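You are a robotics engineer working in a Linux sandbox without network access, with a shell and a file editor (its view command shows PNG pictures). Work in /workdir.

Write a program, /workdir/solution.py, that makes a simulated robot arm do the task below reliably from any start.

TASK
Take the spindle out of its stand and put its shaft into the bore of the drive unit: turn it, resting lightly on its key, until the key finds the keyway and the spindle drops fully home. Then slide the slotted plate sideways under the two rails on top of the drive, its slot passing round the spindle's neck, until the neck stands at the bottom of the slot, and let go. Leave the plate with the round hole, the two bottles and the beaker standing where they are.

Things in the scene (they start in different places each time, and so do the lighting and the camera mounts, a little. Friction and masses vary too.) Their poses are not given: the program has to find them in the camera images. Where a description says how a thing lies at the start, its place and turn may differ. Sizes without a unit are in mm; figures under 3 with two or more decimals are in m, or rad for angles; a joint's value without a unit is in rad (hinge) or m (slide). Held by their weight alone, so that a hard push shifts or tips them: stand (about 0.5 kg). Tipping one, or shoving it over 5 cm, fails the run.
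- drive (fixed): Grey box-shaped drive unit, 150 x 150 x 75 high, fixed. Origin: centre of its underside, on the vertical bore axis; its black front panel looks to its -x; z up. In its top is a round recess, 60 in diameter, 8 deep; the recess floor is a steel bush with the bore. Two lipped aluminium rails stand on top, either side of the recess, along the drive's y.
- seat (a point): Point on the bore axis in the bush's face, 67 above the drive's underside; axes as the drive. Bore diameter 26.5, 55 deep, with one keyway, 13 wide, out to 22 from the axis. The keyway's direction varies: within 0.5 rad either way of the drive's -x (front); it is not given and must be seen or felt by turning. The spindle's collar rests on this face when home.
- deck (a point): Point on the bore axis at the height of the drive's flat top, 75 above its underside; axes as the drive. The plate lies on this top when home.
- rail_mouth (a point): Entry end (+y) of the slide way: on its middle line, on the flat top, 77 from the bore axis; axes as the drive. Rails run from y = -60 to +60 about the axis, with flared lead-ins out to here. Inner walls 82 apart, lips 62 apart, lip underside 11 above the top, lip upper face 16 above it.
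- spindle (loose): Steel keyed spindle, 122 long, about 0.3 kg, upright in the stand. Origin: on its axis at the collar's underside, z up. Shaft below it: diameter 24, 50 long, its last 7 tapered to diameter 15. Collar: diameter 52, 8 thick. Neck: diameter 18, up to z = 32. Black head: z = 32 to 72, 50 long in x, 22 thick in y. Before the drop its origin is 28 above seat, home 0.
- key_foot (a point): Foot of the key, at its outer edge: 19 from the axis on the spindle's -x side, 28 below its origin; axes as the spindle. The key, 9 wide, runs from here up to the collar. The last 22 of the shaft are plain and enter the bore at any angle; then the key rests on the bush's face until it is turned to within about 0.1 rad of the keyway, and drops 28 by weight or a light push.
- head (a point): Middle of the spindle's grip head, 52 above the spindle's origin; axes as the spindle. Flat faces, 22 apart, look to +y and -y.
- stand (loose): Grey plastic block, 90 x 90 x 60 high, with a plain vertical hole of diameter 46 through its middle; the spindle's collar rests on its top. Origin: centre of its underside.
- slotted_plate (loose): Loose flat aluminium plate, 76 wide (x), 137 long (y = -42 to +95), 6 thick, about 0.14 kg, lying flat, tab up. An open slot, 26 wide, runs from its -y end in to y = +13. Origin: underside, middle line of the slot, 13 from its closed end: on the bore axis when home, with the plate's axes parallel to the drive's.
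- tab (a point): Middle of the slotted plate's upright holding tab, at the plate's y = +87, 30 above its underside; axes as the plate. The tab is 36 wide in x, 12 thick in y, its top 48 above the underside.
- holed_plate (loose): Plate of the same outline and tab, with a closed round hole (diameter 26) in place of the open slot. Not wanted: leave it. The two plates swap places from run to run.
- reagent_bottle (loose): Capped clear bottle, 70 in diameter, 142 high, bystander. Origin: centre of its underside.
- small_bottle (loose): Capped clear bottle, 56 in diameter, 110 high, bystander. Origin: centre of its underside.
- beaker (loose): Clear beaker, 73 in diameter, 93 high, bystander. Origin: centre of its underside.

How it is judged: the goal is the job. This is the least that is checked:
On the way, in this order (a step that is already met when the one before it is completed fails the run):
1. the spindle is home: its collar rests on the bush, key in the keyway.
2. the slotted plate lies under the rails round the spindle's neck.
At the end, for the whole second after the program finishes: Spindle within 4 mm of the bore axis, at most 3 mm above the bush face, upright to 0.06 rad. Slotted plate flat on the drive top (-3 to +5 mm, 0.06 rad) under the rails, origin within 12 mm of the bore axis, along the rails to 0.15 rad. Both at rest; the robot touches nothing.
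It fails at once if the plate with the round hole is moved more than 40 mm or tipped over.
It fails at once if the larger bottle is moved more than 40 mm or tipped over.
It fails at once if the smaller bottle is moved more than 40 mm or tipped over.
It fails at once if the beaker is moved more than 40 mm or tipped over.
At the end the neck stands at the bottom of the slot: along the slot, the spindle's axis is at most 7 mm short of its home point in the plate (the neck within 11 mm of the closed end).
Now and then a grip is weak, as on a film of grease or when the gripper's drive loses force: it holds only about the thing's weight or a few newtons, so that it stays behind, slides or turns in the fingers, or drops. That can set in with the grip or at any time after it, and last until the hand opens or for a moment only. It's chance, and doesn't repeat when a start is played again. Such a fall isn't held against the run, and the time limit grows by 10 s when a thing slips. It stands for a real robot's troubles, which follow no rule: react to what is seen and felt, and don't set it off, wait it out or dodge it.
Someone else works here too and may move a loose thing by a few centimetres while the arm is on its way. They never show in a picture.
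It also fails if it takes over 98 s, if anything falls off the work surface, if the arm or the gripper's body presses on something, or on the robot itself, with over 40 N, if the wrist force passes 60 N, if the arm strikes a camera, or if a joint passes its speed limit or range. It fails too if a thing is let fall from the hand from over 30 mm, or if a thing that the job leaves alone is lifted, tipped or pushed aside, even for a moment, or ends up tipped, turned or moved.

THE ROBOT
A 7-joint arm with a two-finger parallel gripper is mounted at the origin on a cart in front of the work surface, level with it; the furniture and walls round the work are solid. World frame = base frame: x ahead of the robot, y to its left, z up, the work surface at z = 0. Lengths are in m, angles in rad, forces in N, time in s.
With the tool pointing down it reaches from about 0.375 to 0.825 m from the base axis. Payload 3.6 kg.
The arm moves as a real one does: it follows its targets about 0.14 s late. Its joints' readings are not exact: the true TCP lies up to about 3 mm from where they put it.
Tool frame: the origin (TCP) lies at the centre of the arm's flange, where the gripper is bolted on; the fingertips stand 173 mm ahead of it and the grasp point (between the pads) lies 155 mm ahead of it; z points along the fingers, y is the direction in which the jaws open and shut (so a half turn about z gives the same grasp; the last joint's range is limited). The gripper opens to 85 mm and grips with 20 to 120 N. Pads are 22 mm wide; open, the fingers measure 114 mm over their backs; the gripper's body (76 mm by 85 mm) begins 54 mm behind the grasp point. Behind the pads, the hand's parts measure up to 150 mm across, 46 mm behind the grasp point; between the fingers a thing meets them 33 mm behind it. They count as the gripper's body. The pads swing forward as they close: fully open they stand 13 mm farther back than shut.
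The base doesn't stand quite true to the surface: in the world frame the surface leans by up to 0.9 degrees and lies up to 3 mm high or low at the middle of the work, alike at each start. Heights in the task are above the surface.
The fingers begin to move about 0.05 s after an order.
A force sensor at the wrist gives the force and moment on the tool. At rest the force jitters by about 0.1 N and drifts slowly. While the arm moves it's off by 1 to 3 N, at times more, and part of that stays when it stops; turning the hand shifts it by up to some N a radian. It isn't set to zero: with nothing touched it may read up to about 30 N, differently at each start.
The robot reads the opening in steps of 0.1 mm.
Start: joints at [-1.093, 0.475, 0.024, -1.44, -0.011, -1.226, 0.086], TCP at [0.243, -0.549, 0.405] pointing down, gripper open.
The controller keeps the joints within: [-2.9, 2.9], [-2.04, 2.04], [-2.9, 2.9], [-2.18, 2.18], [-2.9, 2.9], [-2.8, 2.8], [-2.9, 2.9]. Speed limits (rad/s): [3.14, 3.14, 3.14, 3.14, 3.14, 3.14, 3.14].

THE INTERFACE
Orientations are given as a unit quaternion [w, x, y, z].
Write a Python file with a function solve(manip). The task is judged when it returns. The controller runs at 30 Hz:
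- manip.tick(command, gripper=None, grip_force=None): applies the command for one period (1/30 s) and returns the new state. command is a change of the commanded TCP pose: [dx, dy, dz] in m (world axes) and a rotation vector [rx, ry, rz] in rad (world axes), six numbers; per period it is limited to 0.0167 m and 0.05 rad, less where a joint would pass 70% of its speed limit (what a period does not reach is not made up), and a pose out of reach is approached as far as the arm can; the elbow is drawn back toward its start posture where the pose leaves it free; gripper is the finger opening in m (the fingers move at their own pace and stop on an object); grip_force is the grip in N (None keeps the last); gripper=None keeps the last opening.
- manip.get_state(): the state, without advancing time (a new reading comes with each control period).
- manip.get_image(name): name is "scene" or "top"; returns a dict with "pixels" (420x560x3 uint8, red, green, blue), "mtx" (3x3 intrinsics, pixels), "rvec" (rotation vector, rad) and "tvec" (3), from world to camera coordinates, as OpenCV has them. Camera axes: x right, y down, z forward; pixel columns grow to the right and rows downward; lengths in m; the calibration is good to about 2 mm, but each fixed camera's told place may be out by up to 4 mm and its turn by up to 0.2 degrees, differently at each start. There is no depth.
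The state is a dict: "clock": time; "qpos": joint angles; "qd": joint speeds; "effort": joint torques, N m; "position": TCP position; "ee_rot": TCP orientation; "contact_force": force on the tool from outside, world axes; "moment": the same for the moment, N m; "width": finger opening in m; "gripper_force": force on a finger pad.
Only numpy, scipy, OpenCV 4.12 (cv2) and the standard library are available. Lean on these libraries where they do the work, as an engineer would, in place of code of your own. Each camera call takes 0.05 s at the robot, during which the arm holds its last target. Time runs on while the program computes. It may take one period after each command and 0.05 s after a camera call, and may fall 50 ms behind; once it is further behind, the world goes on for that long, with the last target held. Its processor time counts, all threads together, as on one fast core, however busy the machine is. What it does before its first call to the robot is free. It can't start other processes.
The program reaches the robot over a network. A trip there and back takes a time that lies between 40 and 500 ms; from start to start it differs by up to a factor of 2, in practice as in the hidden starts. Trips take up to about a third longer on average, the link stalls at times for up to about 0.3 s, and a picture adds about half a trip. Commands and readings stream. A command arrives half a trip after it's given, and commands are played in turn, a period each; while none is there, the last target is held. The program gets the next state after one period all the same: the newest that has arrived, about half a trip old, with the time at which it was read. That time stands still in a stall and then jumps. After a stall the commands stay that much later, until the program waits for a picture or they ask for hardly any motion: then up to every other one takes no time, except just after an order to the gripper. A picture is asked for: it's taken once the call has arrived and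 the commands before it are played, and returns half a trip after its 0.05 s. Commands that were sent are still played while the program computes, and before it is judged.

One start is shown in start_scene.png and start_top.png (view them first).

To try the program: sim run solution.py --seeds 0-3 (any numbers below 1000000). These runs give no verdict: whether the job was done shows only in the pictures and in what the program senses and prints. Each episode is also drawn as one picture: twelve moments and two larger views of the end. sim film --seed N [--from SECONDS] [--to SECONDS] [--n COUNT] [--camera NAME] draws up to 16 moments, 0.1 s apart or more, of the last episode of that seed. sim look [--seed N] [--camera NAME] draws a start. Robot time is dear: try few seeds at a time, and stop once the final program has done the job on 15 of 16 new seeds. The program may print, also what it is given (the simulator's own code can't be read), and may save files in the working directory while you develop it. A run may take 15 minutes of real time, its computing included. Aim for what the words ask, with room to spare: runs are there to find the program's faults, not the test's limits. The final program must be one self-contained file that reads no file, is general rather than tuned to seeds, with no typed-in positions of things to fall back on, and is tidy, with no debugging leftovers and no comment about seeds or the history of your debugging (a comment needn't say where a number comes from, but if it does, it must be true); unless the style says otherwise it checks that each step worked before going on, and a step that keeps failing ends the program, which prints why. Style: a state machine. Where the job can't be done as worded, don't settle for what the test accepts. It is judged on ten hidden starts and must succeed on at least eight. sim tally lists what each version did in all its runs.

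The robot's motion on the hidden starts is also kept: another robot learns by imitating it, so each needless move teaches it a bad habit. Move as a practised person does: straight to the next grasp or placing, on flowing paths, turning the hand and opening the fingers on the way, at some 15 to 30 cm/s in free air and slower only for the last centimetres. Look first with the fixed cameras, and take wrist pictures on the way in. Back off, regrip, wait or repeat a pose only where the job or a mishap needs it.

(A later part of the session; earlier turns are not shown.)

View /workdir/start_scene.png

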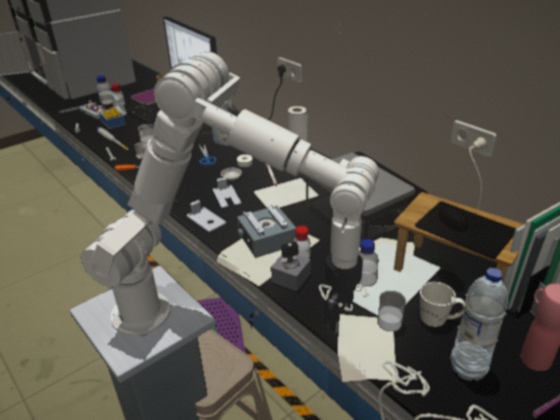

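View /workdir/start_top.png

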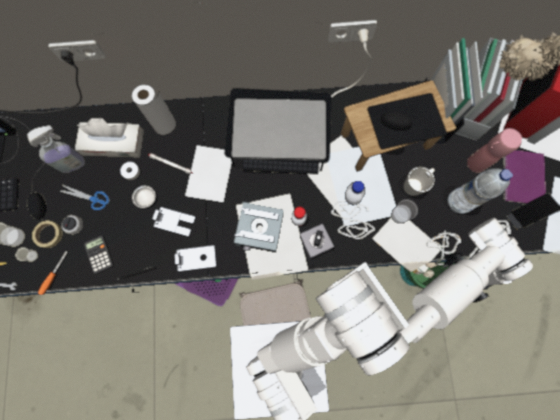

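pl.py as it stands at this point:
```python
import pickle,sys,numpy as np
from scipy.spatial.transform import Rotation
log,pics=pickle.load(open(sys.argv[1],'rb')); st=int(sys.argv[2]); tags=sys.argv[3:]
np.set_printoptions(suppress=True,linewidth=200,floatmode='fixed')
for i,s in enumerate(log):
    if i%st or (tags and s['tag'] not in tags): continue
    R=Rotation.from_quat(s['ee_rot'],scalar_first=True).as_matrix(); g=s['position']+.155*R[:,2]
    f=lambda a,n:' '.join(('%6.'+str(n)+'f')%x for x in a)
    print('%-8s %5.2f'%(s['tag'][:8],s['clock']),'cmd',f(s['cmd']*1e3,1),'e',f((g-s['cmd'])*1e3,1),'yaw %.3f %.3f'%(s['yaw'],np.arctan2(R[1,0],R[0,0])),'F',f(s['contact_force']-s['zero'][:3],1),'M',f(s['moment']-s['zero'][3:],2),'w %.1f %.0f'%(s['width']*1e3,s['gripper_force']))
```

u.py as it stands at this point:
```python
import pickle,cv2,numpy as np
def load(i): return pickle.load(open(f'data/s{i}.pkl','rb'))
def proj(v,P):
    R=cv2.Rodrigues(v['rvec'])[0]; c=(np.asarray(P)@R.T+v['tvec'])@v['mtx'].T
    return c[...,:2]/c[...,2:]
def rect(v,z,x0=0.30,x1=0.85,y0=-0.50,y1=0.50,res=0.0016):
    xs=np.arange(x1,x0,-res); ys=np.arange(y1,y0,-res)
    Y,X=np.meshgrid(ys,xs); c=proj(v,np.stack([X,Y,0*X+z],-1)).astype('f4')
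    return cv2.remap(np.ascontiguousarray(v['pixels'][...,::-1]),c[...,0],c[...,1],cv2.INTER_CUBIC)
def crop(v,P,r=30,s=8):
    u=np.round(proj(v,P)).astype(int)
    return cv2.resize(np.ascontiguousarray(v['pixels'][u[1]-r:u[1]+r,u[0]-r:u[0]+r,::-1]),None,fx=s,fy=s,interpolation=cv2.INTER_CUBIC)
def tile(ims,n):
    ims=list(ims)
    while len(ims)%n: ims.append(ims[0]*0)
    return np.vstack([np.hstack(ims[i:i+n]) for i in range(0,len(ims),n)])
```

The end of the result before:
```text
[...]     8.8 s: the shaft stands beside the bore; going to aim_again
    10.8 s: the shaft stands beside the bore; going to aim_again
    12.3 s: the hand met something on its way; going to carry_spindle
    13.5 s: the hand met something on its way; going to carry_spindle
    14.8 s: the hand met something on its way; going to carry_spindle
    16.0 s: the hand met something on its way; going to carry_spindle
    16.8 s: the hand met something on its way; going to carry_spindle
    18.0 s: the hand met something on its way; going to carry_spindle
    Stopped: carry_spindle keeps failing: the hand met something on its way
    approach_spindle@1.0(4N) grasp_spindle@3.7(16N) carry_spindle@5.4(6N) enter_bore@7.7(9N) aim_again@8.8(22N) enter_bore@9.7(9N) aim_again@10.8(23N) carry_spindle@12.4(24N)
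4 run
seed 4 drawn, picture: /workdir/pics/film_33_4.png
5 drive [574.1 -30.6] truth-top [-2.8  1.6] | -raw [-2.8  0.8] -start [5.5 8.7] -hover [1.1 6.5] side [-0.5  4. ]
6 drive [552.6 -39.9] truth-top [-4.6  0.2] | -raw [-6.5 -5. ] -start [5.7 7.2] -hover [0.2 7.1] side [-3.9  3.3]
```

```bash
cd /workdir; python3 pl.py logs/L6.pkl 3 | awk '$2>19.2 && $2<20.3 || $2>22.2 && $2<25'; echo; python3 pl.py logs/L5.pkl 3 | awk '$2>19.2 && $2<20.3 || $2>23.3 && $2<26.6'; echo;  python3 pl.py logs/L4.pkl 3 | awk '$2>8.4 && $2<11'; python3 - <<'E'
from u import *
ims=[]
for k in (5,6):
    log,pics=pickle.load(open(f'logs/L{k}.pkl','rb'))
    for n,im,s,tag,j in pics[2:4]: ims.append(crop(im,s['position']-[0,0,.12],60,4))
cv2.imwrite('a.png',tile([(255*(i/255)**.7).astype('u1') for i in ims],4))
E
```

View /workdir/a.png

```text
grasp_pl 19.21 cmd  602.2  180.0   36.1 e    0.2    0.5   23.6 yaw -1.830 -1.835 F   -0.6   -0.6   -0.3 M   0.00  -0.03   0.20 w 37.9 0
grasp_pl 19.31 cmd  602.2  180.0   35.7 e   -0.1    0.4   12.5 yaw -1.830 -1.835 F    0.7    0.6   -0.3 M   0.01   0.00  -0.00 w 37.9 0
grasp_pl 19.41 cmd  602.2  180.0   35.7 e   -0.3    0.4    4.8 yaw -1.830 -1.835 F    0.9    0.0    0.4 M  -0.00   0.00   0.00 w 37.9 0
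grasp_pl 19.50 cmd  602.2  180.0   35.7 e   -0.2    0.4    1.3 yaw -1.830 -1.835 F    0.8    0.5    0.0 M  -0.01  -0.00   0.00 w 37.9 0
grasp_pl 19.61 cmd  602.2  180.0   35.7 e   -0.0    0.4   -0.0 yaw -1.830 -1.835 F    1.2   -0.2    0.5 M  -0.01  -0.01   0.00 w 37.9 0
grasp_pl 19.71 cmd  602.2  180.0   35.7 e   -0.3    0.3   -1.0 yaw -1.830 -1.835 F    1.0    0.1    0.4 M  -0.00   0.00   0.00 w 30.9 0
grasp_pl 19.81 cmd  602.2  180.0   35.7 e   -0.4    0.1   -1.8 yaw -1.830 -1.833 F    2.6   -1.3    1.7 M  -0.22  -0.35   0.01 w 15.9 1
carry_pl 19.90 cmd  602.2  180.0   35.7 e   -0.1    0.2   -1.8 yaw -1.830 -1.832 F    0.5   -0.1    4.3 M  -0.06  -0.01  -0.00 w 10.9 72
carry_pl 20.00 cmd  602.2  180.0   37.0 e   -0.1    0.2   -3.1 yaw -1.830 -1.832 F    0.4    0.7    8.4 M   0.06  -0.00   0.01 w 10.9 73
carry_pl 20.11 cmd  602.2  180.0   43.0 e   -0.1    0.2   -9.1 yaw -1.830 -1.832 F    0.3    0.6    8.4 M   0.06   0.00   0.00 w 10.9 73
carry_pl 20.15 cmd  602.2  180.0   56.2 e   -0.1    0.2  -22.3 yaw -1.830 -1.832 F    0.3    0.7    8.4 M   0.06  -0.01  -0.00 w 10.9 73
carry_pl 20.15 cmd  602.2  180.0   75.3 e   -0.1    0.2  -41.4 yaw -1.829 -1.832 F    0.3    0.7    8.4 M   0.06  -0.01  -0.00 w 10.9 73
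carry_pl 22.29 cmd  564.2  171.5  115.8 e    5.6    1.5   42.9 yaw -0.073 -0.301 F   -3.1    1.4   -1.7 M  -0.00   0.09  -0.46 w 10.9 71
land_pla 22.39 cmd  564.2  171.5  114.7 e    3.7    1.0   42.3 yaw -0.073 -0.204 F    0.6   -0.3   -0.3 M  -0.01   0.01   0.00 w 10.9 71
land_pla 22.48 cmd  564.2  171.5  114.7 e    2.7    0.6   37.7 yaw -0.073 -0.139 F   -0.0    0.2    1.3 M  -0.04   0.03   0.02 w 10.9 71
land_pla 22.60 cmd  564.0  169.7  114.7 e    2.4    2.8   23.4 yaw -0.073 -0.096 F    0.2    0.4   -0.1 M   0.03  -0.01   0.02 w 10.9 71
land_pla 22.70 cmd  563.8  166.9  114.7 e    1.7    4.8   10.6 yaw -0.073 -0.083 F   -0.9    0.7   -1.3 M   0.01   0.02   0.01 w 10.9 71
land_pla 22.79 cmd  563.6  164.1  114.7 e    1.7    7.0    4.4 yaw -0.073 -0.078 F   -0.1   -0.1   -0.3 M  -0.02  -0.00   0.01 w 10.9 71
land_pla 22.88 cmd  563.4  161.3  114.7 e    1.5   10.0    1.9 yaw -0.073 -0.077 F   -0.2    0.4   -0.0 M   0.01  -0.01   0.02 w 10.9 71
land_pla 23.01 cmd  563.2  158.5  114.7 e    0.9   12.5    0.4 yaw -0.073 -0.076 F   -0.3    0.4   -0.1 M   0.01   0.01   0.01 w 10.9 71
land_pla 23.10 cmd  563.0  155.7  114.8 e    1.0   13.8    0.2 yaw -0.073 -0.076 F   -0.3   -0.1    0.2 M   0.01   0.01   0.01 w 10.9 71
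land_pla 23.21 cmd  562.9  153.5  114.8 e    1.0   12.9   -0.2 yaw -0.073 -0.076 F   -0.2   -0.2    0.1 M  -0.00   0.00   0.02 w 10.9 71
land_pla 23.30 cmd  562.9  153.5  113.8 e    0.8    9.8    0.4 yaw -0.073 -0.077 F   -0.6    0.3   -0.2 M   0.01   0.00   0.02 w 10.9 71
land_pla 23.40 cmd  562.9  153.5  112.8 e    0.7    6.7    1.0 yaw -0.073 -0.077 F    0.5    0.2   -0.0 M   0.08  -0.18   0.09 w 10.9 71
land_pla 23.51 cmd  562.9  153.5  111.8 e    0.7    4.3    1.8 yaw -0.073 -0.076 F    2.2    0.9    0.1 M   0.24  -0.52   0.26 w 10.9 71
land_pla 23.60 cmd  562.9  153.5  110.8 e    0.6    2.7    2.6 yaw -0.073 -0.075 F    3.8    1.5    0.4 M   0.36  -0.80   0.40 w 10.9 72
land_pla 23.67 cmd  562.9  153.5  109.8 e    0.5    2.3    3.6 yaw -0.073 -0.074 F    4.2    1.8    0.1 M   0.39  -0.91   0.45 w 10.9 72
land_pla 23.81 cmd  562.9  153.5  108.8 e   -0.1    2.6    4.6 yaw -0.073 -0.071 F    4.1    0.5   -0.3 M   0.12  -0.95   0.56 w 10.9 72
land_pla 23.91 cmd  562.9  153.5  107.8 e   -0.1    2.5    5.6 yaw -0.073 -0.072 F    4.7    1.2    0.4 M   0.21  -0.98   0.56 w 10.9 72
land_pla 24.01 cmd  562.9  153.5  106.8 e   -0.2    2.6    5.9 yaw -0.073 -0.071 F    5.2    1.5    0.7 M   0.15  -0.97   0.56 w 10.9 72
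land_pla 24.09 cmd  562.9  153.5  105.8 e   -0.3    2.6    6.0 yaw -0.073 -0.071 F    5.3    1.3    0.7 M   0.25  -1.05   0.60 w 10.9 72
land_pla 24.20 cmd  562.9  153.5  104.8 e   -0.3    2.4    5.8 yaw -0.073 -0.071 F    5.6    1.8    0.9 M   0.27  -1.11   0.62 w 10.9 72
land_pla 24.30 cmd  562.9  153.5  103.8 e   -0.4    2.3    5.8 yaw -0.073 -0.070 F    5.8    1.6    1.0 M   0.30  -1.14   0.63 w 10.9 72
land_pla 24.41 cmd  562.9  153.5  102.8 e   -0.3    2.1    5.7 yaw -0.073 -0.069 F    5.4    2.9    3.2 M   0.27  -1.07   0.61 w 10.9 72
set_plat 24.51 cmd  562.9  153.5  101.8 e   -0.3    2.1    6.0 yaw -0.073 -0.068 F    5.8    3.9    6.3 M   0.05  -0.93   0.57 w 10.9 72
set_plat 24.60 cmd  562.9  153.7  101.8 e   -0.3    2.0    5.4 yaw -0.073 -0.067 F    5.8    4.6    9.7 M  -0.20  -0.85   0.56 w 10.9 73
set_plat 24.70 cmd  563.0  154.8  101.8 e   -0.4    0.7    4.8 yaw -0.073 -0.067 F    5.2    4.2   12.6 M  -0.60  -0.67   0.54 w 10.9 73
set_plat 24.78 cmd  563.2  157.9  101.7 e   -0.5   -2.6    4.3 yaw -0.073 -0.067 F    4.3    4.3   15.0 M  -0.84  -0.55   0.48 w 10.9 74
set_plat 24.89 cmd  563.5  162.6  101.7 e   -0.7   -7.3    3.7 yaw -0.073 -0.067 F    4.3    4.9   17.8 M  -1.10  -0.40   0.42 w 10.9 76
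set_plat 24.99 cmd  563.9  167.2  101.7 e   -1.0  -11.9    3.4 yaw -0.073 -0.067 F    3.8    4.7   18.6 M  -1.24  -0.34   0.38 w 10.9 78

grasp_pl 19.30 cmd  429.2  170.5   34.8 e   -0.4    2.7    9.5 yaw 1.248 1.248 F    0.7    0.7    0.3 M   0.00  -0.03   0.02 w 62.0 0
grasp_pl 19.40 cmd  429.2  170.5   34.8 e    0.1    0.7    3.2 yaw 1.248 1.245 F   -0.5   -0.0    0.4 M  -0.00   0.00   0.01 w 62.0 0
grasp_pl 19.50 cmd  429.2  170.5   34.8 e    0.3   -1.4    0.5 yaw 1.248 1.241 F    0.2   -0.9   -0.3 M  -0.06  -0.03   0.01 w 62.0 0
grasp_pl 19.59 cmd  429.2  170.5   34.8 e   -0.7   -1.1   -0.4 yaw 1.248 1.242 F    0.2    0.0    0.5 M  -0.01  -0.02   0.01 w 62.0 0
grasp_pl 19.70 cmd  429.2  170.5   34.8 e   -1.8   -1.3   -0.9 yaw 1.248 1.243 F   -0.1    0.0    0.0 M  -0.00  -0.01   0.01 w 50.1 0
grasp_pl 19.80 cmd  429.2  170.5   34.8 e   -1.4   -0.9   -0.6 yaw 1.248 1.240 F   -1.2    1.2   27.9 M   0.28   0.04  -0.04 w 35.4 38
carry_pl 19.90 cmd  429.2  170.5   34.8 e   -1.0   -0.4   -0.4 yaw 1.248 1.242 F   -0.1   -0.5    2.5 M  -0.08  -0.03  -0.01 w 34.8 70
carry_pl 20.00 cmd  429.2  170.5   36.0 e   -1.0   -0.4   -1.6 yaw 1.248 1.242 F    0.0   -0.6    2.3 M  -0.13  -0.09  -0.02 w 34.8 70
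carry_pl 20.09 cmd  429.2  170.5   41.8 e   -0.9   -0.3   -7.4 yaw 1.248 1.243 F   -0.6   -1.2    2.3 M  -0.15   0.05   0.01 w 34.8 70
carry_pl 20.20 cmd  429.2  170.5   54.6 e   -0.6    0.3  -19.9 yaw 1.248 1.244 F   -0.5   -0.2   -0.7 M  -0.05   0.03   0.01 w 34.8 70
carry_pl 20.28 cmd  429.3  170.5   73.0 e   -0.9    0.3  -37.3 yaw 1.248 1.244 F   -0.4   -0.2   -2.4 M  -0.05   0.01   0.01 w 34.8 70
carry_pl 23.41 cmd  598.8  181.0  120.3 e   -0.4    1.9   19.3 yaw -1.700 -1.682 F    1.6    2.7   -0.5 M   0.15   0.09  -1.27 w 34.8 70
carry_pl 23.49 cmd  598.8  181.0  116.4 e   -0.3    2.1   20.8 yaw -1.700 -1.695 F    0.7    3.2   -0.4 M   0.16   0.14  -1.28 w 34.8 70
land_pla 23.61 cmd  598.8  181.0  116.3 e    2.0    2.5   10.9 yaw -1.700 -1.697 F   -1.0   -0.5   -1.4 M   0.00  -0.01  -0.01 w 34.8 70
land_pla 23.68 cmd  598.6  180.1  116.3 e    1.1    2.7    4.6 yaw -1.700 -1.700 F   -0.5   -0.2   -1.4 M  -0.01   0.04   0.00 w 34.8 70
land_pla 23.80 cmd  598.3  177.3  116.3 e    1.1    4.6    0.3 yaw -1.700 -1.702 F    0.7   -0.3   -0.6 M  -0.02   0.01  -0.00 w 34.8 70
land_pla 23.91 cmd  597.9  174.6  116.3 e    0.6    6.4   -2.7 yaw -1.700 -1.703 F    0.3    0.6   -0.4 M   0.01   0.01   0.01 w 34.8 70
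land_pla 24.00 cmd  597.6  171.8  116.3 e    0.5    7.2   -3.0 yaw -1.700 -1.703 F    0.3    0.1   -0.2 M   0.00   0.01   0.01 w 34.8 70
land_pla 24.10 cmd  597.2  169.0  116.3 e    0.8    7.1   -2.1 yaw -1.700 -1.704 F    0.4   -0.4   -0.1 M  -0.02   0.03   0.01 w 34.8 70
land_pla 24.21 cmd  596.8  166.2  116.3 e    0.8    7.0   -1.3 yaw -1.700 -1.704 F    0.3    0.0   -0.0 M   0.00   0.01   0.01 w 34.8 70
land_pla 24.28 cmd  596.5  163.8  116.3 e    1.1    7.6   -0.8 yaw -1.700 -1.703 F    1.6    0.8    0.0 M   0.09  -0.22   0.11 w 34.8 70
land_pla 24.39 cmd  596.4  163.1  115.7 e    1.3    5.6    0.4 yaw -1.700 -1.702 F    3.4    1.5    0.1 M   0.28  -0.57   0.30 w 34.8 70
land_pla 24.51 cmd  596.4  163.1  114.7 e    1.1    3.5    1.8 yaw -1.700 -1.700 F    5.4    2.2   -0.3 M   0.45  -1.02   0.54 w 34.8 70
land_pla 24.60 cmd  596.4  163.1  113.7 e    0.8    3.4    2.6 yaw -1.700 -1.698 F    5.5    1.8    0.2 M   0.33  -1.06   0.59 w 34.8 70
land_pla 24.70 cmd  596.4  163.1  112.7 e    0.3    3.8    2.9 yaw -1.700 -1.694 F    5.6    0.7    0.8 M  -0.00  -1.01   0.65 w 34.8 70
land_pla 24.81 cmd  596.4  163.1  111.7 e    0.2    4.1    2.9 yaw -1.700 -1.694 F    6.0    1.0    1.1 M   0.08  -1.01   0.62 w 34.8 70
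land_pla 24.89 cmd  596.4  163.1  110.7 e    0.2    4.1    3.1 yaw -1.700 -1.694 F    5.9    1.4    1.4 M   0.10  -1.01   0.61 w 34.8 70
land_pla 25.00 cmd  596.4  163.1  109.7 e    0.2    4.1    3.0 yaw -1.700 -1.694 F    5.6    1.2    0.9 M   0.09  -1.00   0.61 w 34.8 70
land_pla 25.09 cmd  596.4  163.1  108.7 e    0.2    4.2    3.1 yaw -1.700 -1.694 F    6.1    1.1    1.1 M   0.09  -1.01   0.60 w 34.8 70
land_pla 25.21 cmd  596.4  163.1  107.7 e    0.2    4.2    2.9 yaw -1.700 -1.694 F    6.0    0.9    1.1 M   0.09  -1.00   0.61 w 34.8 70
land_pla 25.29 cmd  596.4  163.1  106.7 e    0.2    4.4    3.2 yaw -1.700 -1.694 F    5.3    1.5    2.4 M  -0.02  -0.91   0.58 w 34.8 70
land_pla 25.39 cmd  596.4  163.1  105.7 e    0.2    4.6    3.5 yaw -1.700 -1.693 F    4.8    2.2    4.3 M  -0.15  -0.75   0.53 w 34.8 71
land_pla 25.50 cmd  596.4  163.1  104.7 e    0.3    4.7    3.8 yaw -1.700 -1.693 F    4.8    2.6    6.3 M  -0.24  -0.59   0.44 w 34.8 71
slide_pl 25.60 cmd  596.4  163.1  109.3 e    0.4    4.7   -1.4 yaw -1.700 -1.693 F    4.3    3.2    8.2 M  -0.32  -0.43   0.36 w 34.8 71
slide_pl 25.69 cmd  596.2  160.6  109.6 e    0.7    6.9   -2.4 yaw -1.700 -1.692 F    4.0    3.9    9.4 M  -0.43  -0.26   0.29 w 34.8 71
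slide_pl 25.79 cmd  595.9  158.2  110.0 e    1.1    8.9   -2.4 yaw -1.700 -1.692 F    2.9    1.4    7.6 M  -0.61  -0.10   0.25 w 34.8 71
slide_pl 25.91 cmd  595.6  155.7  110.3 e    1.3   10.8   -0.7 yaw -1.700 -1.694 F    5.3    2.4    4.0 M  -0.04  -0.81   0.54 w 34.8 70
slide_pl 26.00 cmd  595.5  153.2  110.4 e    1.5   11.6   -0.0 yaw -1.700 -1.694 F    7.6    4.0    2.9 M   0.43  -1.32   0.72 w 34.8 70
slide_pl 26.10 cmd  595.4  150.7  110.4 e    1.6   11.9    0.5 yaw -1.700 -1.694 F    9.6    4.6    2.1 M   0.71  -1.81   0.94 w 34.8 70
slide_pl 26.20 cmd  595.5  147.3  110.4 e    1.8   14.2    0.9 yaw -1.700 -1.694 F   10.8    8.7    2.9 M   1.42  -1.97   0.86 w 34.8 70
slide_pl 26.29 cmd  595.3  141.9  110.4 e    2.0   19.3    1.2 yaw -1.700 -1.694 F   11.0   12.3    3.7 M   2.05  -2.01   0.72 w 34.8 70
set_plat 26.40 cmd  597.9  162.3  110.4 e   -0.5   -1.4    1.6 yaw -1.700 -1.693 F   11.8   17.6    5.8 M   2.97  -2.07   0.50 w 34.8 71
set_plat 26.50 cmd  598.0  162.9  110.3 e   -0.2   -2.4    2.1 yaw -1.700 -1.694 F   11.7   18.2    6.7 M   3.15  -1.86   0.26 w 34.8 71

enter_bo  8.44 cmd  489.5   65.2  166.2 e   -0.2    0.6    3.7 yaw -0.706 -0.710 F   -0.1   -0.3   -0.8 M  -0.06  -0.00  -0.01 w 21.7 66
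enter_bo  8.54 cmd  489.5   65.2  165.2 e   -0.1    0.1    3.7 yaw -0.706 -0.711 F   -0.3   -0.6   -1.0 M  -0.05  -0.01  -0.00 w 21.7 66
enter_bo  8.65 cmd  489.5   65.2  164.0 e    0.0   -0.5    4.3 yaw -0.706 -0.712 F   -0.3   -0.6    4.9 M  -0.00   0.12  -0.00 w 21.7 66
aim_agai  8.75 cmd  489.5   65.2  168.2 e    0.1   -0.4   -0.3 yaw -0.706 -0.711 F   -1.8   -0.4   12.5 M  -0.11   0.49  -0.02 w 21.7 67
aim_agai  8.83 cmd  489.5   65.2  169.4 e    0.1   -0.3   -1.6 yaw -0.706 -0.711 F   -3.0   -0.4   18.6 M  -0.12   0.76  -0.02 w 21.7 68
aim_agai  8.94 cmd  489.5   65.2  171.9 e    0.1   -0.0   -4.5 yaw -0.706 -0.710 F   -4.4   -0.6   26.1 M  -0.30   1.17  -0.04 w 21.7 68
aim_agai  9.05 cmd  489.5   65.2  173.0 e    0.1    0.2   -5.8 yaw -0.706 -0.706 F   -5.5   -0.4   29.2 M  -0.27   1.38  -0.05 w 21.7 69
aim_agai  9.14 cmd  489.6   65.2  173.1 e   -0.2    0.8   -5.7 yaw -0.706 -0.702 F    3.5   -1.5   -9.2 M  -0.29  -0.88   0.03 w 21.7 68
aim_agai  9.25 cmd  490.0   65.8  173.1 e   -0.6   -0.1   -5.4 yaw -0.706 -0.706 F    5.3   -1.0  -18.1 M  -0.14  -1.42   0.05 w 21.7 67
aim_agai  9.34 cmd  491.1   67.3  173.1 e   -1.6   -2.7   -5.0 yaw -0.706 -0.711 F    6.0   -0.8  -24.4 M   0.18  -1.56   0.06 w 21.7 67
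aim_agai  9.45 cmd  491.4   67.1  170.6 e   -3.3   -2.1   -2.0 yaw -0.706 -0.710 F    4.9   -0.3  -29.2 M   0.19  -1.31   0.04 w 21.7 66
aim_agai  9.55 cmd  491.1   65.8  166.9 e   -3.1   -0.7    2.6 yaw -0.706 -0.710 F    5.1   -0.3  -28.9 M   0.18  -1.31   0.04 w 21.7 66
aim_agai  9.65 cmd  490.8   64.6  163.3 e   -1.8    1.2    7.5 yaw -0.706 -0.710 F    5.1   -0.7  -28.9 M   0.18  -1.33   0.04 w 21.7 66
aim_agai  9.72 cmd  490.8   64.6  163.3 e   -0.9    2.2    8.5 yaw -0.706 -0.709 F    4.8   -0.2  -29.1 M   0.18  -1.31   0.05 w 21.7 66
aim_agai  9.84 cmd  490.8   64.6  163.3 e    0.2    3.2    9.0 yaw -0.706 -0.710 F    4.8   -0.2  -29.3 M   0.21  -1.32   0.05 w 21.7 66
aim_agai  9.95 cmd  490.8   64.6  163.3 e    1.4    2.7    7.4 yaw -0.706 -0.709 F    4.9   -0.8  -28.6 M   0.20  -1.32   0.04 w 21.7 66
carry_sp 10.04 cmd  490.8   64.6  163.3 e    2.5    1.7    4.0 yaw -0.706 -0.710 F    4.0   -0.3  -29.8 M   0.20  -1.31   0.04 w 21.7 66
carry_sp 10.15 cmd  490.8   64.6  164.4 e    1.5    1.9    0.6 yaw -0.706 -0.709 F    4.7    1.2  -27.5 M   0.61  -1.33   0.06 w 21.7 66
carry_sp 10.24 cmd  491.0   64.9  167.1 e    0.1    3.3   -3.2 yaw -0.706 -0.704 F    4.9    0.4  -29.5 M   0.18  -1.31   0.05 w 21.7 66
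carry_sp 10.35 cmd  491.7   65.9  163.9 e   -0.8    1.9   -0.5 yaw -0.706 -0.705 F    5.5    1.6  -27.6 M   0.71  -1.45   0.05 w 21.7 66
carry_sp 10.46 cmd  492.5   66.9  160.7 e   -1.5    0.4    2.6 yaw -0.706 -0.705 F    6.1    3.3  -26.0 M   1.14  -1.70   0.06 w 21.7 66
carry_sp 10.55 cmd  492.7   67.3  159.6 e   -1.9   -0.4    3.8 yaw -0.706 -0.706 F    8.1    4.9  -25.7 M   1.57  -2.18   0.08 w 21.7 66
carry_sp 10.65 cmd  492.7   67.3  159.6 e   -2.2   -0.5    4.3 yaw -0.706 -0.706 F    7.3    4.4  -26.6 M   1.47  -2.03   0.06 w 21.7 66
carry_sp 10.76 cmd  492.7   67.3  159.6 e   -2.0   -0.1    3.7 yaw -0.706 -0.706 F    7.3    4.4  -23.6 M   1.46  -1.99   0.06 w 21.7 66
carry_sp 10.85 cmd  492.7   67.3  159.6 e   -1.2    1.0    1.6 yaw -0.706 -0.706 F    7.5    5.0  -27.5 M   1.41  -1.89   0.06 w 21.7 66
carry_sp 10.95 cmd  492.8   67.9  160.6 e   -1.1    0.7   -1.2 yaw -0.706 -0.706 F    7.0    4.4  -28.3 M   1.35  -1.85   0.05 w 21.7 66
```

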